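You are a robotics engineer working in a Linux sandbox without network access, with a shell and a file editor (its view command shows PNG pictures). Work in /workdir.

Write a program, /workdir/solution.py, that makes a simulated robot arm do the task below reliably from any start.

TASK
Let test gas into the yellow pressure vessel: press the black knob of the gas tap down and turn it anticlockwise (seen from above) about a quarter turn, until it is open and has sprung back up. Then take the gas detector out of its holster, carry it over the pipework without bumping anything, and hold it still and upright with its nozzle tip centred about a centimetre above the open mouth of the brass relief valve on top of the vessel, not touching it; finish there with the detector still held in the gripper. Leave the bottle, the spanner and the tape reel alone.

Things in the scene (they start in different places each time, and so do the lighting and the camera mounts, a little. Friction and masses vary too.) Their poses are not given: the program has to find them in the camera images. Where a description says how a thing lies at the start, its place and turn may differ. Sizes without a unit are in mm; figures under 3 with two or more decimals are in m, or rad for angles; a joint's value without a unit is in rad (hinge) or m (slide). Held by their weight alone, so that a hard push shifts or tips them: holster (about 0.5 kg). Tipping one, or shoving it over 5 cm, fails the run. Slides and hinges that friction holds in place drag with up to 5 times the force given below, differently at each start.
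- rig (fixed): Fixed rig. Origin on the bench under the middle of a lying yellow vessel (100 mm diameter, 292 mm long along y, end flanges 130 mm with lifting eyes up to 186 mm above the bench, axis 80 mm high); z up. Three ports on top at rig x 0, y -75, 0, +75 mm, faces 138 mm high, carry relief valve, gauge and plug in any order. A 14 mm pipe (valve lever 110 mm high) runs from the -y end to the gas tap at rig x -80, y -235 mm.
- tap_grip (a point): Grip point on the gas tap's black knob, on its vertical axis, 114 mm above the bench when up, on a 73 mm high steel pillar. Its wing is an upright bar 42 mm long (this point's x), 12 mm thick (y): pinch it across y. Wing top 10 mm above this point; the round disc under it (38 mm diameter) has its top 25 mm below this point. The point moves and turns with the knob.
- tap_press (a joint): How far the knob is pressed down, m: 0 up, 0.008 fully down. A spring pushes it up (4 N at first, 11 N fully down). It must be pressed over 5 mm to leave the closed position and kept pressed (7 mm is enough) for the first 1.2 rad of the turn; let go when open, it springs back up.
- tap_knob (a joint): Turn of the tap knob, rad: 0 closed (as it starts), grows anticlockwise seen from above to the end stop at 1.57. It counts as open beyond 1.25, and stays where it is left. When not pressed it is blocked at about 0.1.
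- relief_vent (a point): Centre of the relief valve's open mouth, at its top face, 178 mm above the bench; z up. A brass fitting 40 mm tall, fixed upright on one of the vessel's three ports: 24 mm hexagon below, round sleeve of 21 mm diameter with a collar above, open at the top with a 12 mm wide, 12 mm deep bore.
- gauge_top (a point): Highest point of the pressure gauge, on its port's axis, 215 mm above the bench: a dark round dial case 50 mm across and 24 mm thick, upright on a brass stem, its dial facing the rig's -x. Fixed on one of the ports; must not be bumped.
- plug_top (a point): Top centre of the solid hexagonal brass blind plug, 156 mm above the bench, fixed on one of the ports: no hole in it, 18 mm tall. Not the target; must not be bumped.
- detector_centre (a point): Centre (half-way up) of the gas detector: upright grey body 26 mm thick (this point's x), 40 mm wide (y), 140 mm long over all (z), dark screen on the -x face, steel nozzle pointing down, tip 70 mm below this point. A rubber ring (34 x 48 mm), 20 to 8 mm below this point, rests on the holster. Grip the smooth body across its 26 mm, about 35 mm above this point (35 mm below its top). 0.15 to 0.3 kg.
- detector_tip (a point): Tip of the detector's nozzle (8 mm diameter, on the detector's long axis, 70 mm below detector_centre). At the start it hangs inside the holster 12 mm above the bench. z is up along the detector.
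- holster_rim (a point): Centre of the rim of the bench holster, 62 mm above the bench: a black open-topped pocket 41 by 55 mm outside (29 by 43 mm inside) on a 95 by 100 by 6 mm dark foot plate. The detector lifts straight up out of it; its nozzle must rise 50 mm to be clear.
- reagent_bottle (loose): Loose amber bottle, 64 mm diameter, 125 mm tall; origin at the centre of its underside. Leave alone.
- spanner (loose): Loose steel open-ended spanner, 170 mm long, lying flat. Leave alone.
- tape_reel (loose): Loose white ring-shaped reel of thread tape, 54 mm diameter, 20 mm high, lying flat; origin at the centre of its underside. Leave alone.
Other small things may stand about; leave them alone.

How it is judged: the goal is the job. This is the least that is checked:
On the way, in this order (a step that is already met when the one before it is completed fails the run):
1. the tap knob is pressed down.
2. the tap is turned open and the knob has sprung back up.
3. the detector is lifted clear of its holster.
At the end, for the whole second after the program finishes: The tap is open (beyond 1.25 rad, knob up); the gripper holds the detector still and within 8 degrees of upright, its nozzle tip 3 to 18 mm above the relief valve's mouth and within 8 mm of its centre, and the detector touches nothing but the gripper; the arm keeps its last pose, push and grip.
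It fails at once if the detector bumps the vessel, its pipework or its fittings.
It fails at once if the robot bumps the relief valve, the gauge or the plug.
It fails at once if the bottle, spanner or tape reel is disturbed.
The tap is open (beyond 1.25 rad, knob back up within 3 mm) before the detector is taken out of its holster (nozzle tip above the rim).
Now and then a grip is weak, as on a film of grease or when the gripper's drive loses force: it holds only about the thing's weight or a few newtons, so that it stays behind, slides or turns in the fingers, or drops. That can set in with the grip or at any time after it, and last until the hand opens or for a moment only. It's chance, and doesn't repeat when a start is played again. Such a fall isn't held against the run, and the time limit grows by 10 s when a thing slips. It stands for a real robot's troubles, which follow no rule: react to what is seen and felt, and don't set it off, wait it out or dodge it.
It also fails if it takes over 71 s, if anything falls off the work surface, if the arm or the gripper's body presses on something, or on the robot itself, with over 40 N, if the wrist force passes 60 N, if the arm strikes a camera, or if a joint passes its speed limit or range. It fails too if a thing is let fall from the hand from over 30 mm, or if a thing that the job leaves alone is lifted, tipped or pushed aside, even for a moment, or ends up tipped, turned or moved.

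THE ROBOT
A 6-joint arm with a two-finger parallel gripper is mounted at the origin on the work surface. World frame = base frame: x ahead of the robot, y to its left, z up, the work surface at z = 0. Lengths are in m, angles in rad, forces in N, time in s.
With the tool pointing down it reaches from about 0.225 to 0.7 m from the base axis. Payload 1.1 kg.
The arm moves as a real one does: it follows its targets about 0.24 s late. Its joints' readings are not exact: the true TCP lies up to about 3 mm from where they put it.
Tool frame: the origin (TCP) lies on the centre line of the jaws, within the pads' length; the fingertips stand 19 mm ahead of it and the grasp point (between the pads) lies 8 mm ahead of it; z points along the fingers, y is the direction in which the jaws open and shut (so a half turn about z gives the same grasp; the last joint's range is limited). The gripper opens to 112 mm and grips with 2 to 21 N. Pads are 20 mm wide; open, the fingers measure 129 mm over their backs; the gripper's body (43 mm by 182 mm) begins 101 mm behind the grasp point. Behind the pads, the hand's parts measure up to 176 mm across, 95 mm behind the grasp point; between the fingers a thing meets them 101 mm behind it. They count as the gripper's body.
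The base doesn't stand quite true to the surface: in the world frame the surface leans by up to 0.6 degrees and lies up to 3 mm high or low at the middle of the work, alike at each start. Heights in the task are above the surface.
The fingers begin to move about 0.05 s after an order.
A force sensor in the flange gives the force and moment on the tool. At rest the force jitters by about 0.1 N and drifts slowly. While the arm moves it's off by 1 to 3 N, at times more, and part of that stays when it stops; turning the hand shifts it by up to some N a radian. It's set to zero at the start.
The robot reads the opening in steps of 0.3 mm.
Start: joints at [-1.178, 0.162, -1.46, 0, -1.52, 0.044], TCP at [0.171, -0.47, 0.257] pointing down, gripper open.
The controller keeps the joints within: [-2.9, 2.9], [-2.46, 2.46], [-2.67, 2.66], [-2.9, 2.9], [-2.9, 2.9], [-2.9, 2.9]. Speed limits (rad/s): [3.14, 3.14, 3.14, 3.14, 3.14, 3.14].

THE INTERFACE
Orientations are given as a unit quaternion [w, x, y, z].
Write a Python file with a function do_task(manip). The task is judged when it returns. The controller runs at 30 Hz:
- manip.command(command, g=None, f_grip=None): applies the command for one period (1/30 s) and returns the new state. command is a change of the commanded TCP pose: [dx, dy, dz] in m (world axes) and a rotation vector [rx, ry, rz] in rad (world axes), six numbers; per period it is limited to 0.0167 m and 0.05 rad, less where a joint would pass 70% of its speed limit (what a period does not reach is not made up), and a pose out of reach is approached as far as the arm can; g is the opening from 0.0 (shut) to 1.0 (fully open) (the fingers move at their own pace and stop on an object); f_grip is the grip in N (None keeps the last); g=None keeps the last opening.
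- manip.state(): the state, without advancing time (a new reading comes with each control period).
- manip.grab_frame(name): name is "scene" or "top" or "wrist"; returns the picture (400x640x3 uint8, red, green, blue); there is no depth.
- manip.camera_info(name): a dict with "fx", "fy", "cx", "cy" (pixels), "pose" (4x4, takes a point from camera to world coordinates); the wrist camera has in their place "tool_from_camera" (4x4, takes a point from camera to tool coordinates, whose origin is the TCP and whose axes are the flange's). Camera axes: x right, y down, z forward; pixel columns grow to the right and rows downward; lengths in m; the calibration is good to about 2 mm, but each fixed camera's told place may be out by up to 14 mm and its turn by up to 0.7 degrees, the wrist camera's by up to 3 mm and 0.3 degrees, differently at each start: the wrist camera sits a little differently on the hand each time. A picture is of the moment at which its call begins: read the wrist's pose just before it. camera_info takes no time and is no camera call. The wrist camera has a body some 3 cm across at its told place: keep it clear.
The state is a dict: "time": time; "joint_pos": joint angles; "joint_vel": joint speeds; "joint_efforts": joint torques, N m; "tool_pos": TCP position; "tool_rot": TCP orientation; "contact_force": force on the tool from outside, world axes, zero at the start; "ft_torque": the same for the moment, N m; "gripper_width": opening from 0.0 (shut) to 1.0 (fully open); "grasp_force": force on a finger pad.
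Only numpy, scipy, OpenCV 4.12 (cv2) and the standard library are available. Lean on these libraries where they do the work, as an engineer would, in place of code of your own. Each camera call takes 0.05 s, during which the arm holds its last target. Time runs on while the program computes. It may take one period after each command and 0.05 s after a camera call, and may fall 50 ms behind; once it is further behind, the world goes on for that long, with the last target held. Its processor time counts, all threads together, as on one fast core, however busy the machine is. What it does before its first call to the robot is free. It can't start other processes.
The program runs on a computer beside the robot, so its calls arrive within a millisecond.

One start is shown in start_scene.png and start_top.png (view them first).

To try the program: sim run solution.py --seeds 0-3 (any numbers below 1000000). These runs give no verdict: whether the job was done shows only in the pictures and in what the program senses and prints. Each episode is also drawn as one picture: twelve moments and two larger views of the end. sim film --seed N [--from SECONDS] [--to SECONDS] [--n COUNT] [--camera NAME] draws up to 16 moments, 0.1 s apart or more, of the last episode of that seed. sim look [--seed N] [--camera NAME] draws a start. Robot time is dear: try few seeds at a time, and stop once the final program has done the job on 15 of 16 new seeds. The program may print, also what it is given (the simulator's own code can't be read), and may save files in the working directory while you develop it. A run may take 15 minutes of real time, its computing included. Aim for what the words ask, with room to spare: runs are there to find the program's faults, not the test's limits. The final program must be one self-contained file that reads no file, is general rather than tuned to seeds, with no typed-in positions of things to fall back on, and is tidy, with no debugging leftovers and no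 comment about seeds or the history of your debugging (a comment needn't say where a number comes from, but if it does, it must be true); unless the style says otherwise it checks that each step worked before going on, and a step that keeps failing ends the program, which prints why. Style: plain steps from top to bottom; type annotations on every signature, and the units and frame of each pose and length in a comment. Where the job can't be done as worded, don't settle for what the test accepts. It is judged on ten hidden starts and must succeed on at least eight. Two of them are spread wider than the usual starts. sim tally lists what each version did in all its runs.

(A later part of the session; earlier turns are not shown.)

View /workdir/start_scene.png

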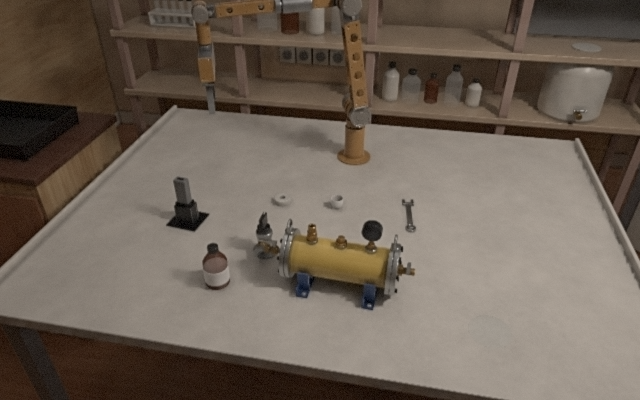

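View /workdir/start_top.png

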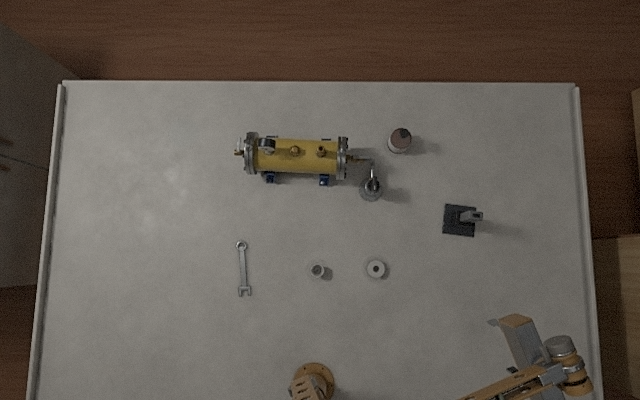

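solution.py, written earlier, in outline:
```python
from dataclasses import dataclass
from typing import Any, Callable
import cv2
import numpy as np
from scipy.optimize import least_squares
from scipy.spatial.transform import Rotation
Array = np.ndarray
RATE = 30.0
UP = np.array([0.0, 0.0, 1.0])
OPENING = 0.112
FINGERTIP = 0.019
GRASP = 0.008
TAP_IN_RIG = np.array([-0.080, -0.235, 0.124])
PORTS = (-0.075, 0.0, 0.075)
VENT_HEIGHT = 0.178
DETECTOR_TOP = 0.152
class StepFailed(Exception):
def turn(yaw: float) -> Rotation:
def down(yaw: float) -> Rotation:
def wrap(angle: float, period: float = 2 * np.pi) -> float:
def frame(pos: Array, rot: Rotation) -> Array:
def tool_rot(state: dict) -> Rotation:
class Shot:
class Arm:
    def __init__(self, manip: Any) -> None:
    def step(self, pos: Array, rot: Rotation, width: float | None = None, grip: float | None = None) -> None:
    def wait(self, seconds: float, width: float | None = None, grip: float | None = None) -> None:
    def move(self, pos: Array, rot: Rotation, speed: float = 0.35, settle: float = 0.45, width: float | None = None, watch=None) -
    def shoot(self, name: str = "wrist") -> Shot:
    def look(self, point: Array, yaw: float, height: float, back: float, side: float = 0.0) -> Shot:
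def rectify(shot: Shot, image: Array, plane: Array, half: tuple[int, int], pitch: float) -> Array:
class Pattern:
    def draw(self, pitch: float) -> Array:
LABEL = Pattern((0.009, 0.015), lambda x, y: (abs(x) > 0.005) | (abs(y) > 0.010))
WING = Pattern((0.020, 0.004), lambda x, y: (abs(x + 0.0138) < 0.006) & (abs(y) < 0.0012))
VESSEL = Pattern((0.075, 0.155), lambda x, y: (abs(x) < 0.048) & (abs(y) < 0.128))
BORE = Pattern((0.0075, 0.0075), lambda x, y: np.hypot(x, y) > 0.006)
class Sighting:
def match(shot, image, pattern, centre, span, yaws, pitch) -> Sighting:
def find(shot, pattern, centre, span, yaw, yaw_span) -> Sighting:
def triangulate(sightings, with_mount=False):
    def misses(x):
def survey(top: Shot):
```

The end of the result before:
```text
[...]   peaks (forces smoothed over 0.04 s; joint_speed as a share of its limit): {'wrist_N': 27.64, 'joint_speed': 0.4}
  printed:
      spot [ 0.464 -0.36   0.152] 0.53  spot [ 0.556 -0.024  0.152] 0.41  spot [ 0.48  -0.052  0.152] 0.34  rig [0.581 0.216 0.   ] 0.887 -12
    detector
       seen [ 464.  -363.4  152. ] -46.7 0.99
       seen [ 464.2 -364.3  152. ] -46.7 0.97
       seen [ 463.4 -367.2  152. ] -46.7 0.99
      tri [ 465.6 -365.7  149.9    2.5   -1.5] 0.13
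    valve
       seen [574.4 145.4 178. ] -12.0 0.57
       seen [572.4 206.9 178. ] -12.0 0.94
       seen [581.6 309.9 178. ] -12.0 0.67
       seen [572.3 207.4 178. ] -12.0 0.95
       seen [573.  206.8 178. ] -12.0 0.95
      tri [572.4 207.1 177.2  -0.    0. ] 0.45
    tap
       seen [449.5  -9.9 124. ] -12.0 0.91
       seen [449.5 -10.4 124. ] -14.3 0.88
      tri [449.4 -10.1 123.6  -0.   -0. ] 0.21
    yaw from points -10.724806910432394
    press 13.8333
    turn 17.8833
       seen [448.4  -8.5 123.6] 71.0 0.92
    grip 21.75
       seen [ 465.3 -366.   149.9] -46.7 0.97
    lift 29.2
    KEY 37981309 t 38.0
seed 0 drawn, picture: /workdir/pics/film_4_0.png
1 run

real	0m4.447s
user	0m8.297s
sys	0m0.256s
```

```bash
cd /workdir; cat > lg.py <<'E'
import pickle,sys,numpy as np
from scipy.spatial.transform import Rotation as R
np.set_printoptions(suppress=True,linewidth=200)
L,S=pickle.load(open(f'd/s{sys.argv[1]}.pk','rb'));a,b=map(float,sys.argv[2:4]);k=int(sys.argv[4]) if len(sys.argv)>4 else 3
for st,c,g in [l for l in L if a<=l[0]['time']<=b][::k]:
    M=R.from_quat(np.roll(st['tool_rot'],-1)).as_matrix()
    print('%.2f'%st['time'],(st['tool_pos']*1e3).round(1),((c-st['tool_pos'])*1e3).round(1),'yaw %.1f'%np.degrees(np.arctan2(M[1,0],M[0,0])),'F',st['contact_force'].round(1),'M',st['ft_torque'].round(2),'w %.1f g %.1f'%(st['gripper_width']*112,st['grasp_force']))
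E
cat > sh.py <<'E'
import pickle,sys,cv2,numpy as np
L,S=pickle.load(open(f'd/s{sys.argv[1]}.pk','rb'));a,b=map(float,sys.argv[2:4]);n=int(sys.argv[4]) if len(sys.argv)>4 else 12
S=[s for s in S if a<=s[1]['time']<=b]
if len(S)>n:S=[S[int(i)] for i in np.linspace(0,len(S)-1,n)]
ims=[]
for nm,st,ci,im in S:
    i=im[...,::-1].copy();cv2.putText(i,'%.2f'%st['time'],(5,20),0,.7,(0,255,0),2);ims.append(i)
while len(ims)%3: ims.append(ims[0]*0)
cv2.imwrite('m.png',np.vstack([np.hstack(ims[i:i+3]) for i in range(0,len(ims),3)]))
E
python3 lg.py 0 14.5 21.5; python3 lg.py 0 28 38 6; python3 sh.py 0 19 40 15
```

View /workdir/m.png

View /workdir/pics/film_4_0.png

```text
14.52 [449.2  -9.8 132.3] [  0.3  -0.3 -19.4] yaw -12.6 F [-6.7 -1.5  0.7] M [-0.05  0.26  0.05] w 39.9 g 0.0
14.62 [449.4 -10.  123.6] [  0.1  -0.1 -12.1] yaw -12.8 F [-6.3 -2.2  0.1] M [-0.07  0.2   0.05] w 39.9 g 0.0
14.72 [449.4 -10.2 117.9] [ 0.1  0.1 -6.3] yaw -12.9 F [-6.4 -2.2  0.1] M [-0.06  0.21  0.04] w 39.9 g 0.0
14.82 [449.6 -10.2 114.8] [-0.1  0.1 -3.2] yaw -13.0 F [-6.4 -1.9  0.4] M [-0.05  0.21  0.06] w 39.9 g 0.0
14.92 [449.7 -10.2 113.3] [-0.3  0.1 -1.7] yaw -13.0 F [-6.1 -2.3  0.1] M [-0.07  0.21  0.05] w 39.9 g 0.0
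15.02 [449.8 -10.2 112.6] [-0.4  0.1 -1. ] yaw -13.0 F [-6.5 -2.   0.1] M [-0.06  0.2   0.04] w 39.9 g 0.0
15.17 [449.9 -10.2 112.1] [-0.5  0.1 -0.5] yaw -13.0 F [-6.7 -1.9  0.4] M [-0.05  0.21  0.05] w 39.6 g 0.0
15.27 [449.9 -10.2 111.9] [-0.4  0.1 -0.3] yaw -13.0 F [-6.4 -2.1  0.5] M [-0.06  0.21  0.06] w 29.7 g 0.0
15.37 [449.9 -10.2 111.8] [-0.4  0.1 -0.2] yaw -13.1 F [-6.5 -1.9  0.3] M [-0.07  0.21  0.04] w 16.8 g 0.0
15.47 [449.9 -10.  111.8] [-0.5 -0.1 -0.2] yaw -12.7 F [-6.3 -1.5  0.3] M [0.04 0.24 0.14] w 12.1 g 20.7
15.57 [449.9 -10.  111.8] [-0.5 -0.1 -0.2] yaw -12.7 F [-6.4 -1.5  0.5] M [0.09 0.21 0.19] w 12.1 g 20.7
15.67 [449.9 -10.  111.8] [-0.5 -0.1 -0.2] yaw -12.7 F [-6.3 -1.4  0.3] M [0.12 0.22 0.17] w 12.1 g 20.7
15.77 [449.9 -10.  111.8] [-0.5 -0.1 -0.2] yaw -12.7 F [-6.3 -1.5  0.5] M [0.13 0.23 0.16] w 12.1 g 20.7
15.92 [449.9 -10.  111.8] [-0.5 -0.1 -0.8] yaw -12.7 F [-6.4 -1.4  0.3] M [0.12 0.22 0.18] w 12.1 g 20.7
16.02 [449.9 -10.  111.8] [-0.5 -0.1 -1.7] yaw -12.7 F [-6.8 -1.2  1.6] M [0.13 0.29 0.19] w 12.1 g 20.8
16.12 [449.9 -10.  111.7] [-0.5 -0.1 -2.6] yaw -12.8 F [-7.4 -0.9  3.1] M [0.2  0.46 0.22] w 12.1 g 20.8
16.22 [449.9 -10.  111.1] [-0.5 -0.1 -2.8] yaw -12.9 F [-7.7 -0.9  3.7] M [0.22 0.53 0.23] w 12.1 g 20.8
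16.32 [450.  -10.  110.3] [-0.5 -0.1 -2.9] yaw -12.9 F [-8.2 -0.7  4.5] M [0.25 0.59 0.23] w 12.1 g 20.8
16.42 [450.  -10.  109.4] [-0.5 -0.1 -3. ] yaw -13.0 F [-8.5 -1.   5.2] M [0.26 0.66 0.26] w 12.1 g 20.8
16.52 [450.  -10.  108.6] [-0.5 -0.1 -3. ] yaw -13.0 F [-8.5 -0.3  6. ] M [0.3  0.72 0.26] w 12.1 g 20.8
16.62 [450.  -10.1 107.9] [-0.5 -0.1 -3.2] yaw -13.0 F [-8.8 -0.5  6.5] M [0.3  0.78 0.24] w 12.1 g 20.8
16.72 [450.  -10.1 107.3] [-0.5 -0.1 -3.5] yaw -13.0 F [-9.2  0.   7.1] M [0.29 0.83 0.24] w 12.1 g 20.8
16.82 [450.  -10.1 106.6] [-0.5 -0.1 -3.7] yaw -13.0 F [-9.2 -0.2  7.5] M [0.29 0.9  0.25] w 12.1 g 20.8
16.92 [450.  -10.1 105.9] [-0.5 -0.1 -4. ] yaw -13.0 F [-9.5 -0.4  8.2] M [0.31 0.96 0.25] w 12.1 g 20.8
17.02 [450.  -10.1 105.3] [-0.5 -0.  -4.2] yaw -13.0 F [-9.8 -0.4  8.9] M [0.3  1.02 0.25] w 12.1 g 20.8
17.12 [450.  -10.1 104.6] [-0.5 -0.1 -4.4] yaw -13.0 F [-10.   -0.2   9.8] M [0.32 1.08 0.26] w 12.1 g 20.8
17.22 [450.  -10.1 104. ] [-0.5 -0.  -4.7] yaw -13.0 F [-10.4  -0.3  10. ] M [0.34 1.15 0.26] w 12.1 g 20.8
17.32 [450.  -10.1 103.6] [-0.6 -0.  -5.3] yaw -13.0 F [-11.1  -0.3  12.1] M [0.36 1.33 0.26] w 12.1 g 20.8
17.42 [450.  -10.1 103.6] [-0.6 -0.  -6.1] yaw -13.0 F [-12.2  -0.2  14.1] M [0.38 1.54 0.24] w 12.1 g 20.8
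17.52 [450.1 -10.1 103.6] [-0.6 -0.  -7. ] yaw -12.9 F [-13.2  -0.   16.3] M [0.4  1.77 0.27] w 12.1 g 20.8
17.62 [450.1 -10.1 103.5] [-0.7 -0.  -7.5] yaw -12.9 F [-14.2   0.1  18.2] M [0.42 1.97 0.27] w 12.1 g 20.8
17.72 [450.1 -10.1 103.5] [-0.7 -0.  -7.5] yaw -12.9 F [-15.2   0.5  19.8] M [0.45 2.16 0.26] w 12.1 g 20.8
17.82 [450.1 -10.1 103.5] [-0.7 -0.  -7.5] yaw -12.9 F [-15.7   0.1  21. ] M [0.48 2.24 0.26] w 12.1 g 20.8
17.92 [450.1 -10.1 103.5] [-0.7 -0.  -7.5] yaw -12.9 F [-15.8   0.4  21.3] M [0.46 2.32 0.27] w 12.1 g 20.8
18.02 [450.1 -10.1 103.5] [-0.7 -0.  -7.5] yaw -12.9 F [-16.1   0.4  21.3] M [0.47 2.36 0.27] w 12.1 g 20.8
18.12 [450.2 -10.1 103.4] [-0.8 -0.  -7.5] yaw -12.4 F [-15.5   0.9  21.3] M [0.51 2.31 0.21] w 12.1 g 20.9
18.22 [450.3 -10.  103.4] [-0.9 -0.1 -7.4] yaw -11.6 F [-16.2   0.1  21.3] M [ 0.54  2.28 -0.05] w 12.1 g 21.0
18.32 [450.4 -10.  103.4] [-0.9 -0.2 -7.4] yaw -9.3 F [-16.1   0.6  21.7] M [ 0.71  2.28 -0.18] w 12.1 g 21.0
18.42 [450.4  -9.8 103.4] [-0.9 -0.3 -7.4] yaw -5.7 F [-17.    1.   22.3] M [ 0.8   2.31 -0.17] w 12.1 g 21.0
18.52 [450.4  -9.7 103.4] [-1.  -0.4 -7.4] yaw -1.0 F [-17.3   0.5  21.8] M [ 0.83  2.29 -0.19] w 12.1 g 21.0
18.62 [450.4  -9.5 103.4] [-0.9 -0.6 -7.4] yaw 4.5 F [-17.7   0.9  21.8] M [ 0.87  2.34 -0.19] w 12.1 g 21.0
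18.72 [450.4  -9.3 103.4] [-0.9 -0.8 -7.4] yaw 10.7 F [-17.6  -0.2  21.9] M [ 0.93  2.35 -0.18] w 12.1 g 21.1
18.82 [450.3  -9.  103.4] [-0.9 -1.1 -7.4] yaw 17.5 F [-18.    0.5  21.9] M [ 0.96  2.38 -0.18] w 12.1 g 21.1
18.92 [450.2  -8.8 103.4] [-0.8 -1.3 -7.4] yaw 24.5 F [-17.5  -1.1  22. ] M [ 1.01  2.4  -0.17] w 12.1 g 21.1
19.02 [450.1  -8.6 103.4] [-0.6 -1.5 -7.4] yaw 31.7 F [-18.1  -2.6  21.5] M [ 1.03  2.45 -0.14] w 12.1 g 21.1
19.12 [449.9  -8.4 103.4] [-0.5 -1.7 -7.4] yaw 38.8 F [-18.7  -2.7  22.6] M [ 1.08  2.49 -0.15] w 12.1 g 21.1
19.22 [449.8  -8.2 103.4] [-0.3 -1.9 -7.4] yaw 45.7 F [-18.6  -3.   22.9] M [ 1.1   2.51 -0.17] w 12.1 g 21.1
19.32 [449.6  -8.1 103.4] [-0.1 -2.  -7.4] yaw 52.1 F [-18.5  -4.4  21.8] M [ 1.09  2.6  -0.14] w 12.1 g 21.1
19.42 [449.4  -8.  103.4] [ 0.  -2.1 -7.4] yaw 57.8 F [-18.2  -4.4  22.4] M [ 1.12  2.67 -0.13] w 12.1 g 21.1
19.52 [449.3  -7.9 103.4] [ 0.2 -2.2 -7.4] yaw 62.6 F [-18.3  -5.   23.7] M [ 1.1   2.79 -0.13] w 12.1 g 21.1
19.62 [449.2  -7.8 103.4] [ 0.3 -2.3 -7.4] yaw 66.4 F [-18.4  -4.9  23.8] M [ 1.1   2.92 -0.15] w 12.1 g 21.1
19.72 [449.1  -7.8 103.4] [ 0.3 -2.3 -7.4] yaw 69.0 F [-19.1  -5.6  24.5] M [ 1.08  2.97 -0.11] w 12.1 g 21.1
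19.82 [449.   -7.8 103.4] [ 0.4 -2.3 -7.4] yaw 70.5 F [-18.9  -5.9  24.3] M [ 1.08  2.99 -0.11] w 12.1 g 21.1
19.92 [449.   -7.8 103.4] [ 0.4 -2.3 -7.4] yaw 71.3 F [-18.6  -5.9  24.2] M [ 1.08  2.97 -0.11] w 12.1 g 21.1
20.02 [449.   -7.8 103.4] [ 0.4 -2.3 -7.4] yaw 71.6 F [-18.6  -5.6  24. ] M [ 1.08  2.97 -0.12] w 12.1 g 21.1
20.17 [449.   -7.8 103.4] [ 0.4 -2.3 -7.4] yaw 71.9 F [-18.6  -5.6  24.3] M [ 1.07  2.97 -0.11] w 12.1 g 21.1
20.27 [451.4  -8.9 100.8] [-2.  -1.2 -4.8] yaw 72.3 F [ -9.1 -10.4  10.7] M [-0.07  0.83  0.06] w 18.4 g 9.9
20.37 [456.9 -10.7 100.9] [-7.5  0.6 -5. ] yaw 72.3 F [ -3.6 -11.9  10. ] M [-0.34 -0.21  0.1 ] w 30.8 g 6.5
20.47 [460.4 -11.8 102.5] [-11.    1.7  -6.5] yaw 72.3 F [ -0.8 -11.2   8.3] M [-0.32 -0.84  0.07] w 38.8 g 4.6
20.57 [460.9 -11.9 102.8] [-11.4   1.8  -6.9] yaw 72.3 F [ -0.5 -11.1   7.9] M [-0.33 -0.88  0.06] w 39.9 g 4.5
20.72 [460.9 -11.9 102.9] [-11.5   1.8  -6.2] yaw 72.3 F [ -0.5 -11.1   8. ] M [-0.35 -0.9   0.07] w 39.9 g 4.6
20.82 [461.  -11.9 103. ] [-11.5   1.8   3. ] yaw 72.3 F [ -0.9 -11.1   7.7] M [-0.35 -0.8   0.06] w 39.9 g 4.5
20.92 [461.  -11.9 105. ] [-11.5   1.8  17.5] yaw 72.3 F [ -0.  -11.4   4.7] M [-0.4  -1.14  0.06] w 39.9 g 3.3
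21.02 [455.  -11.9 109.5] [-5.6  1.8 32.6] yaw 72.2 F [ -4.6 -11.5   0.6] M [-0.45  0.07  0.12] w 39.9 g 0.0
21.12 [446.2 -12.7 116.7] [ 3.2  2.6 43.4] yaw 72.5 F [ -5.7 -10.9  -1.4] M [-0.39  0.2   0.13] w 39.9 g 0.0
21.22 [446.9 -13.  132.2] [ 2.5  2.8 40.1] yaw 72.4 F [ -5.3 -11.8   0.1] M [-0.38  0.21  0.13] w 39.9 g 0.0
21.32 [448.1 -12.6 147.1] [ 1.3  2.5 27.9] yaw 72.5 F [ -6.8 -10.6  -0.4] M [-0.37  0.22  0.13] w 39.9 g 0.0
21.42 [449.1 -11.8 158.5] [ 0.4  1.7 16.5] yaw 72.6 F [ -6.2 -10.5   0.2] M [-0.39  0.19  0.11] w 39.9 g 0.0
28.02 [ 466.  -365.7  130.2] [ -0.4  -0.  -10.3] yaw -136.6 F [ 5.7 -4.8  0.1] M [-0.17 -0.21  0.01] w 55.0 g 0.0
28.22 [ 466.1 -365.7  122.7] [-0.4  0.  -2.8] yaw -136.6 F [ 4.9 -4.8  0.1] M [-0.16 -0.18  0.02] w 55.0 g 0.0
28.42 [ 466.1 -365.8  120.9] [-0.5  0.1 -0.9] yaw -136.6 F [ 5.1 -4.9  0.6] M [-0.17 -0.19  0.02] w 55.0 g 0.0
28.67 [ 466.1 -365.8  120.3] [-0.5  0.1 -0.3] yaw -136.6 F [ 5.7 -5.   0.1] M [-0.17 -0.2   0.04] w 44.5 g 0.0
28.87 [ 465.6 -365.2  120.2] [ 0.1 -0.5 -0.2] yaw -136.6 F [ 3.7 -3.8  1.5] M [-0.01  0.11  0.02] w 26.1 g 21.0
29.07 [ 465.5 -365.2  120.2] [ 0.1 -0.5 -0.2] yaw -136.6 F [ 3.8 -4.1  2.2] M [0.07 0.11 0.02] w 26.1 g 21.0
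29.37 [ 465.6 -365.2  120.1] [ 0.1 -0.5  0.6] yaw -136.6 F [ 3.1 -3.3  2.9] M [0.22 0.27 0.02] w 26.1 g 21.0
29.62 [ 465.9 -365.5  120.2] [-0.2 -0.2 10.7] yaw -136.6 F [ 5.  -4.9 -1. ] M [-0.18 -0.2   0.03] w 26.1 g 21.0
29.87 [ 465.3 -365.3  129. ] [ 0.4 -0.4 19.4] yaw -136.6 F [ 5.1 -4.9 -3.7] M [-0.15 -0.17  0.02] w 26.1 g 21.0
30.12 [ 466.1 -366.   149.2] [-0.4  0.3 18.6] yaw -136.6 F [ 5.1 -5.1 -2.8] M [-0.16 -0.18  0.02] w 26.1 g 21.0
30.37 [ 466.  -366.   167.8] [-0.3  0.3 15.7] yaw -136.6 F [ 5.5 -5.  -3.8] M [-0.16 -0.19  0.04] w 26.1 g 21.0
30.67 [ 465.9 -365.9  184.2] [-0.3  0.3  5.8] yaw -136.6 F [ 5.  -5.1 -2.9] M [-0.17 -0.18  0.01] w 26.1 g 21.0
30.92 [ 465.6 -365.7  192.2] [ 0.  -0.  30.8] yaw -136.6 F [ 5.3 -5.4 -4.2] M [-0.16 -0.18  0.02] w 26.1 g 21.0
31.22 [ 466.2 -366.2  238.9] [-0.6  0.5 48.1] yaw -136.6 F [ 6.  -5.  -2.9] M [-0.17 -0.2   0.01] w 26.1 g 21.0
31.47 [ 466.9 -366.7  297. ] [-1.2  1.  31.9] yaw -136.6 F [ 4.4 -4.6 -1.7] M [-0.18 -0.17  0.01] w 26.1 g 21.0
31.72 [ 465.5 -365.2  326.4] [0.5 6.8 3.8] yaw -136.5 F [ 5.1 -4.8 -2.9] M [-0.19 -0.17  0.01] w 26.1 g 21.0
31.97 [ 468.3 -356.9  329.1] [-1.1 24.7  2. ] yaw -134.4 F [ 5.6 -6.2 -2.8] M [-0.3  -0.31  0.01] w 26.1 g 21.0
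32.27 [ 469.3 -323.1  331.6] [-0.  32.7  1. ] yaw -127.5 F [ 5.3 -4.8 -3.3] M [-0.15 -0.19  0.03] w 26.1 g 21.0
32.52 [ 471.9 -280.8  333.6] [ 0.  44.4  0.8] yaw -118.6 F [ 4.4 -3.4 -2.7] M [-0.11 -0.19 -0.  ] w 26.1 g 21.0
32.77 [ 473.6 -228.6  335.6] [ 1.3 54.8  0.9] yaw -107.6 F [ 4.5 -2.1 -2.4] M [-0.06 -0.15 -0.  ] w 26.1 g 21.0
33.02 [ 477.7 -166.1  337.7] [ 0.6 60.3  1.1] yaw -94.6 F [ 2.5 -1.  -3.5] M [ 0.1  -0.14 -0.  ] w 26.1 g 21.0
33.27 [ 480.1 -103.2  339.9] [ 1.5 67.1  1.2] yaw -81.0 F [ 3.1  0.1 -2.2] M [-0.02 -0.05  0.01] w 26.1 g 21.0
33.57 [483.6 -22.2 342.5] [ 1.3 54.   1. ] yaw -63.8 F [-0.4 -1.1 -2.3] M [-0.03  0.01 -0.01] w 26.1 g 21.0
33.82 [484.9  41.7 344.2] [ 3.  52.8  1.4] yaw -50.1 F [-0.2 -0.7 -1.9] M [ 0.01  0.07 -0.  ] w 26.1 g 21.0
34.07 [486.3 100.6 346.4] [ 4.2 47.8  1.1] yaw -37.7 F [-4.1  0.6 -3.3] M [0.19 0.19 0.03] w 26.1 g 21.0
34.32 [489.5 150.9 348.2] [ 3.  39.3  0.7] yaw -27.0 F [-4.7 -1.7 -4.2] M [-0.04  0.13  0.03] w 26.1 g 21.0
34.57 [491.3 189.9 349.6] [ 2.5 26.5  0.2] yaw -18.9 F [-7.  -1.4 -2.6] M [-0.03  0.21  0.03] w 26.1 g 21.0
34.87 [494.1 216.1 349.8] [0.1 7.6 0.2] yaw -13.5 F [-6.4 -1.1 -2.9] M [-0.04  0.21  0.05] w 26.1 g 21.0
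35.07 [494.6 221.5 350. ] [-0.4  2.2 -0. ] yaw -12.3 F [-6.3 -2.3 -3.2] M [-0.05  0.22  0.04] w 26.1 g 21.0
35.27 [494.7 222.9 350.1] [-0.5  0.8 -0.1] yaw -12.0 F [-6.5 -2.6 -2.9] M [-0.07  0.21  0.05] w 26.1 g 21.0
35.57 [494.8 223.4 350. ] [ 6.4 -1.2 -3.4] yaw -11.9 F [-6.5 -2.8 -2.8] M [-0.08  0.23  0.05] w 26.1 g 21.0
35.82 [503.3 222.3 345.7] [19.2 -4.6 -9.4] yaw -11.8 F [-7.1 -1.6 -2.9] M [-0.04  0.26  0.06] w 26.1 g 21.0
36.12 [528.1 216.4 333.7] [20.1 -4.2 -9.8] yaw -11.9 F [-7.1 -2.3 -2.5] M [-0.08  0.23  0.03] w 26.1 g 21.0
36.37 [552.  211.8 322.6] [15.8 -3.7 -8.1] yaw -11.9 F [-7.  -2.7 -3. ] M [-0.06  0.22  0.06] w 26.1 g 21.0
36.62 [567.7 207.7 314.9] [ 4.7 -0.7 -2.7] yaw -12.0 F [-6.9 -1.4 -2.7] M [-0.06  0.23  0.05] w 26.1 g 21.0
36.82 [572.3 205.6 313.1] [ 0.1  1.5 -0.9] yaw -12.1 F [-6.4 -2.1 -2.6] M [-0.07  0.22  0.04] w 26.1 g 21.0
37.02 [572.9 206.5 312.7] [-0.5  0.6 -0.5] yaw -12.0 F [-6.2 -2.  -2.8] M [-0.08  0.21  0.03] w 26.1 g 21.0
37.22 [572.3 208.6 312.5] [ 0.1 -1.5 -6. ] yaw -11.7 F [-6.3 -2.6 -2.5] M [-0.04  0.22  0.03] w 26.1 g 21.0
37.42 [572.5 207.9 306.9] [-0.1 -0.9 -8.4] yaw -11.8 F [-6.1 -2.  -2.4] M [-0.05  0.24  0.06] w 26.1 g 21.0
37.62 [573.4 208.3 298.9] [-1.  -1.2 -1.2] yaw -11.8 F [-6.4 -2.3 -3. ] M [-0.07  0.22  0.04] w 26.1 g 21.0
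37.82 [573.3 207.5 298. ] [-0.9 -0.4 -0.3] yaw -11.9 F [-6.5 -1.9 -2.5] M [-0.04  0.21  0.05] w 26.1 g 21.0
```

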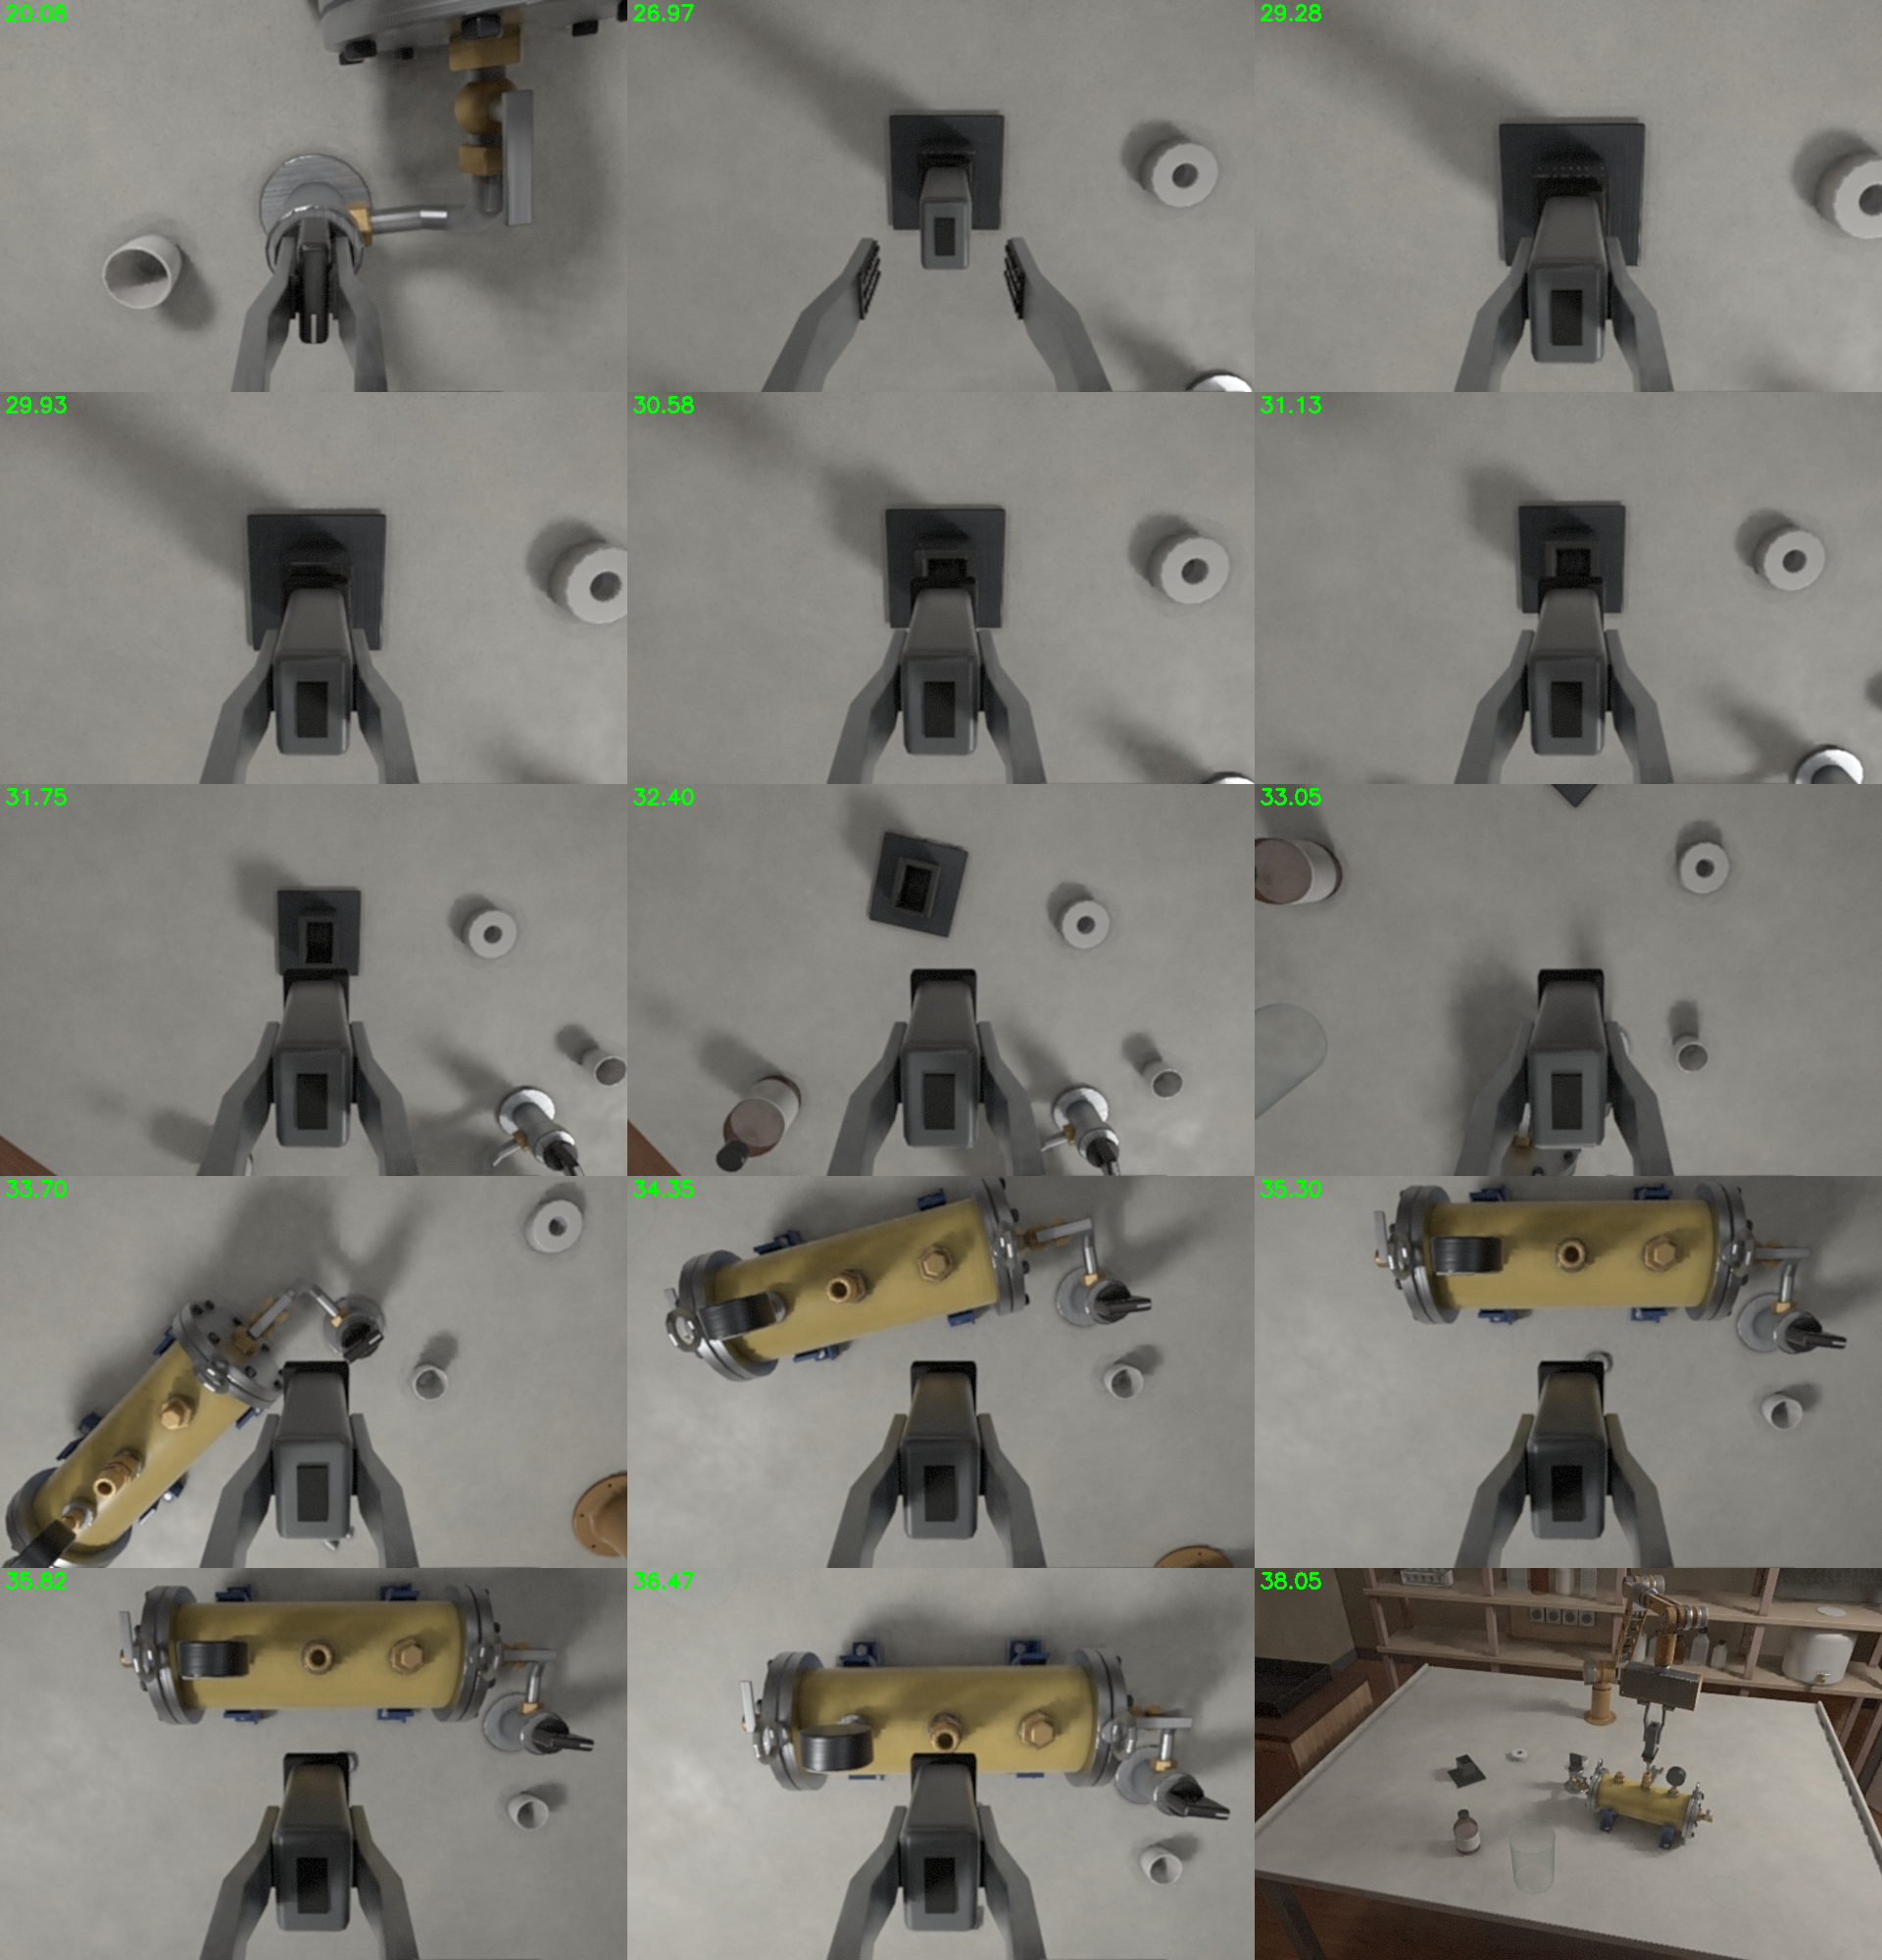

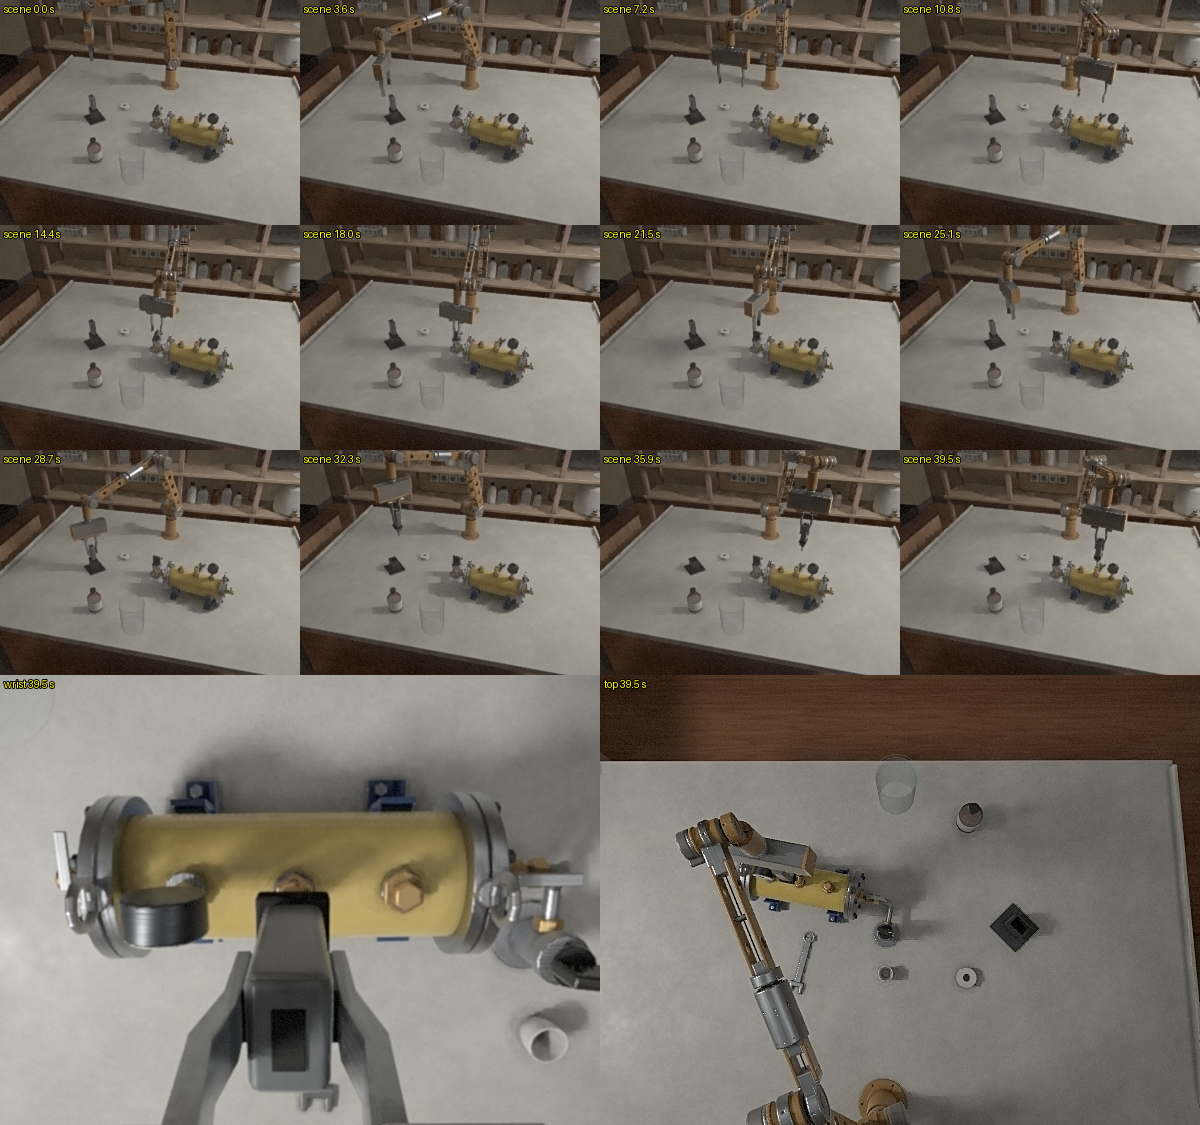

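```bash
cd /workdir; cat > ih.py <<'E'
from solution import *
from scipy.optimize import minimize
from scipy.ndimage import map_coordinates
import pickle,time,sys
def line(a,b,n,out): return np.hstack([np.linspace(a,b,n),np.tile(out,(n,1))])
# detector top frame: x across 26, y across 40 (-y.. camera side sign), z up
E=np.vstack([line((-8,s*5,0),(8,s*5,0),8,(0,s,0)) for s in (1,-1)]+[line((s*10,-3.5,0),(s*10,3.5,0),6,(s,0,0)) for s in (1,-1)]
 +[line((20,-8,78),(20,8,78),8,(-1,0,0)),line((24,-12,90),(24,12,90),8,(1,0,0))]+[line((8,s*17,78),(21,s*17,78),8,(0,s,0)) for s in (1,-1)])*1e-3
def sc(g,K,M,X):
    R=Rotation.from_rotvec(X[:,3:]*[0,1,0]).as_matrix()
    o=[]
    for s in (.4,-.4):
        p=np.einsum('nij,kj->nki',R,E[:,:3]+s*E[:,3:])+X[:,None,:3]
        c=(p-M[:3,3])@M[:3,:3]@K.T
        o.append(map_coordinates(g,[c[...,1]/c[...,2],c[...,0]/c[...,2]],order=1,mode='nearest'))
    d=o[0]-o[1]
    return (d/np.sqrt(abs(d)+2)).mean(1)
if __name__=='__main__':
  L,S=pickle.load(open('d/s0.pk','rb'))
  for n,st,ci,im in S:
    if n!='wrist' or st['time']<29:continue
    K=np.array([[ci['fx'],0,ci['cx']],[0,ci['fy'],ci['cy']],[0,0,1]]);M=np.array(ci['tool_from_camera']);M[:3,3]+=[.0025,-.0015,0]
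    g=cv2.GaussianBlur(im.mean(2,dtype='f'),(0,0),.9);t=time.time()
    x0=np.array([0,0,-.03,0]);u=np.array([1e-3,1e-3,1e-3,.01])
    r=minimize(lambda x:-sc(g,K,M,(x0+x*u)[None])[0],np.zeros(4),method='Nelder-Mead',options=dict(initial_simplex=np.vstack([np.zeros(4),np.eye(4)*.7]),xatol=.02))
    x=x0+r.x*u;tip=x[:3]+Rotation.from_rotvec([0,x[3],0]).apply([0,0,.14])
    print(round(st['time'],1),(x[:3]*1e3).round(1),np.degrees(x[3]).round(2),(tip*1e3).round(1),round(r.fun,2),round(time.time()-t,3))
    if abs(st['time']-35.3)<.1:
        p=Rotation.from_rotvec([0,x[3],0]).apply(E[:,:3])+x[:3];c=(p-M[:3,3])@M[:3,:3]@K.T;c=c[:,:2]/c[:,2:]
        b=cv2.resize(cv2.convertScaleAbs(im[170:400,230:410,::-1],alpha=2),None,fx=5,fy=5,interpolation=cv2.INTER_CUBIC)
        for q in c: cv2.circle(b,tuple(((q-[230,170]+.5)*5).astype(int)),2,(0,255,0),-1)
        sh=[s for s in S if s[0]=='scene'][-1][3]
        cv2.imwrite('m.png',np.hstack([b,cv2.resize(cv2.convertScaleAbs(sh[140:255,360:450,::-1],alpha=1.5),None,fx=10,fy=10,interpolation=cv2.INTER_CUBIC)]))
E
python3 ih.py
```

View /workdir/m.png

```text
29.2 [  3.1  -1.1 -34.2] -0.55 [  1.8  -1.1 105.8] -2.85 0.018
29.3 [  2.5  -1.  -33.3] -0.23 [  1.9  -1.  106.7] -2.84 0.011
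29.5 [  2.8  -1.  -33.7] -0.39 [  1.9  -1.  106.3] -2.82 0.018
29.7 [  1.5  -0.8 -31.3] 0.08 [  1.7  -0.8 108.7] -2.78 0.01
29.9 [  3.2  -0.8 -34.2] -0.25 [  2.6  -0.8 105.8] -3.3 0.013
30.1 [  1.8  -0.5 -32. ] -1.7 [ -2.3  -0.5 107.9] -3.13 0.011
30.4 [  1.7  -0.5 -31.9] -0.89 [ -0.5  -0.5 108.1] -3.13 0.01
30.6 [  1.8  -0.5 -32. ] -0.37 [  0.9  -0.5 108. ] -3.27 0.009
30.7 [  1.9  -0.6 -32.3] -0.56 [  0.6  -0.6 107.7] -3.29 0.009
30.9 [  1.9  -0.6 -32.2] -0.38 [  1.   -0.6 107.8] -3.3 0.009
31.1 [  1.8  -0.5 -32.1] -0.53 [  0.6  -0.5 107.9] -3.26 0.011
31.4 [  1.6  -0.5 -31.7] -0.44 [  0.5  -0.5 108.3] -3.68 0.011
31.5 [  1.9  -0.5 -32. ] -0.42 [  0.8  -0.5 107.9] -4.1 0.011
31.8 [  1.4  -0.4 -31.4] -0.43 [  0.4  -0.4 108.6] -4.46 0.01
32.0 [  1.9  -0.4 -31.9] -0.68 [  0.3  -0.4 108.1] -4.42 0.013
32.2 [  2.2  -0.4 -32.3] -0.79 [  0.2  -0.4 107.6] -4.89 0.013
32.4 [  2.1  -0.5 -32.2] -0.86 [ -0.   -0.5 107.8] -4.96 0.009
32.6 [  2.4  -0.5 -32.7] -0.89 [  0.2  -0.5 107.3] -4.85 0.009
32.8 [  2.3  -0.4 -32.4] -0.85 [  0.2  -0.4 107.6] -4.79 0.009
33.0 [  2.1  -0.3 -32.2] -0.75 [  0.2  -0.3 107.8] -4.93 0.008
33.3 [  1.9  -0.4 -31.9] -0.69 [  0.2  -0.4 108.1] -4.98 0.012
33.5 [  2.   -0.2 -32.4] -0.66 [  0.4  -0.2 107.6] -4.99 0.011
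33.7 [  2.3  -0.1 -32.5] -1.03 [-2.000e-01 -1.000e-01  1.075e+02] -4.91 0.009
33.9 [  2.7  -0.  -33.1] -1.01 [  0.2  -0.  106.8] -5.19 0.01
34.1 [  2.5  -0.  -33. ] -0.88 [  0.3  -0.  107. ] -4.94 0.009
34.4 [  1.5  -0.2 -31.3] -0.61 [ 1.000e-01 -2.000e-01  1.087e+02] -4.98 0.01
34.6 [  1.3  -0.2 -31.1] -0.46 [  0.2  -0.2 108.9] -4.87 0.008
34.8 [  1.   -0.2 -30.6] -0.46 [-1.000e-01 -2.000e-01  1.094e+02] -4.79 0.009
35.3 [  1.5  -0.2 -31.3] -0.62 [  0.   -0.2 108.7] -4.78 0.01
35.4 [  1.2  -0.2 -30.9] -0.51 [-1.000e-01 -2.000e-01  1.091e+02] -4.8 0.008
35.6 [  1.2  -0.2 -30.9] -0.51 [-1.000e-01 -2.000e-01  1.091e+02] -4.78 0.008
35.8 [  1.8  -0.2 -31.7] -0.77 [-1.000e-01 -2.000e-01  1.083e+02] -4.86 0.008
36.0 [  1.6  -0.2 -31.7] -0.56 [  0.3  -0.2 108.3] -4.91 0.01
36.2 [  1.3  -0.2 -30.9] -0.4 [  0.3  -0.2 109.1] -5.02 0.008
36.5 [  1.1  -0.3 -30.7] -0.41 [ 1.000e-01 -3.000e-01  1.093e+02] -5.1 0.007
38.0 [  1.1  -0.3 -30.8] -0.33 [  0.3  -0.3 109.2] -4.95 0.009
```

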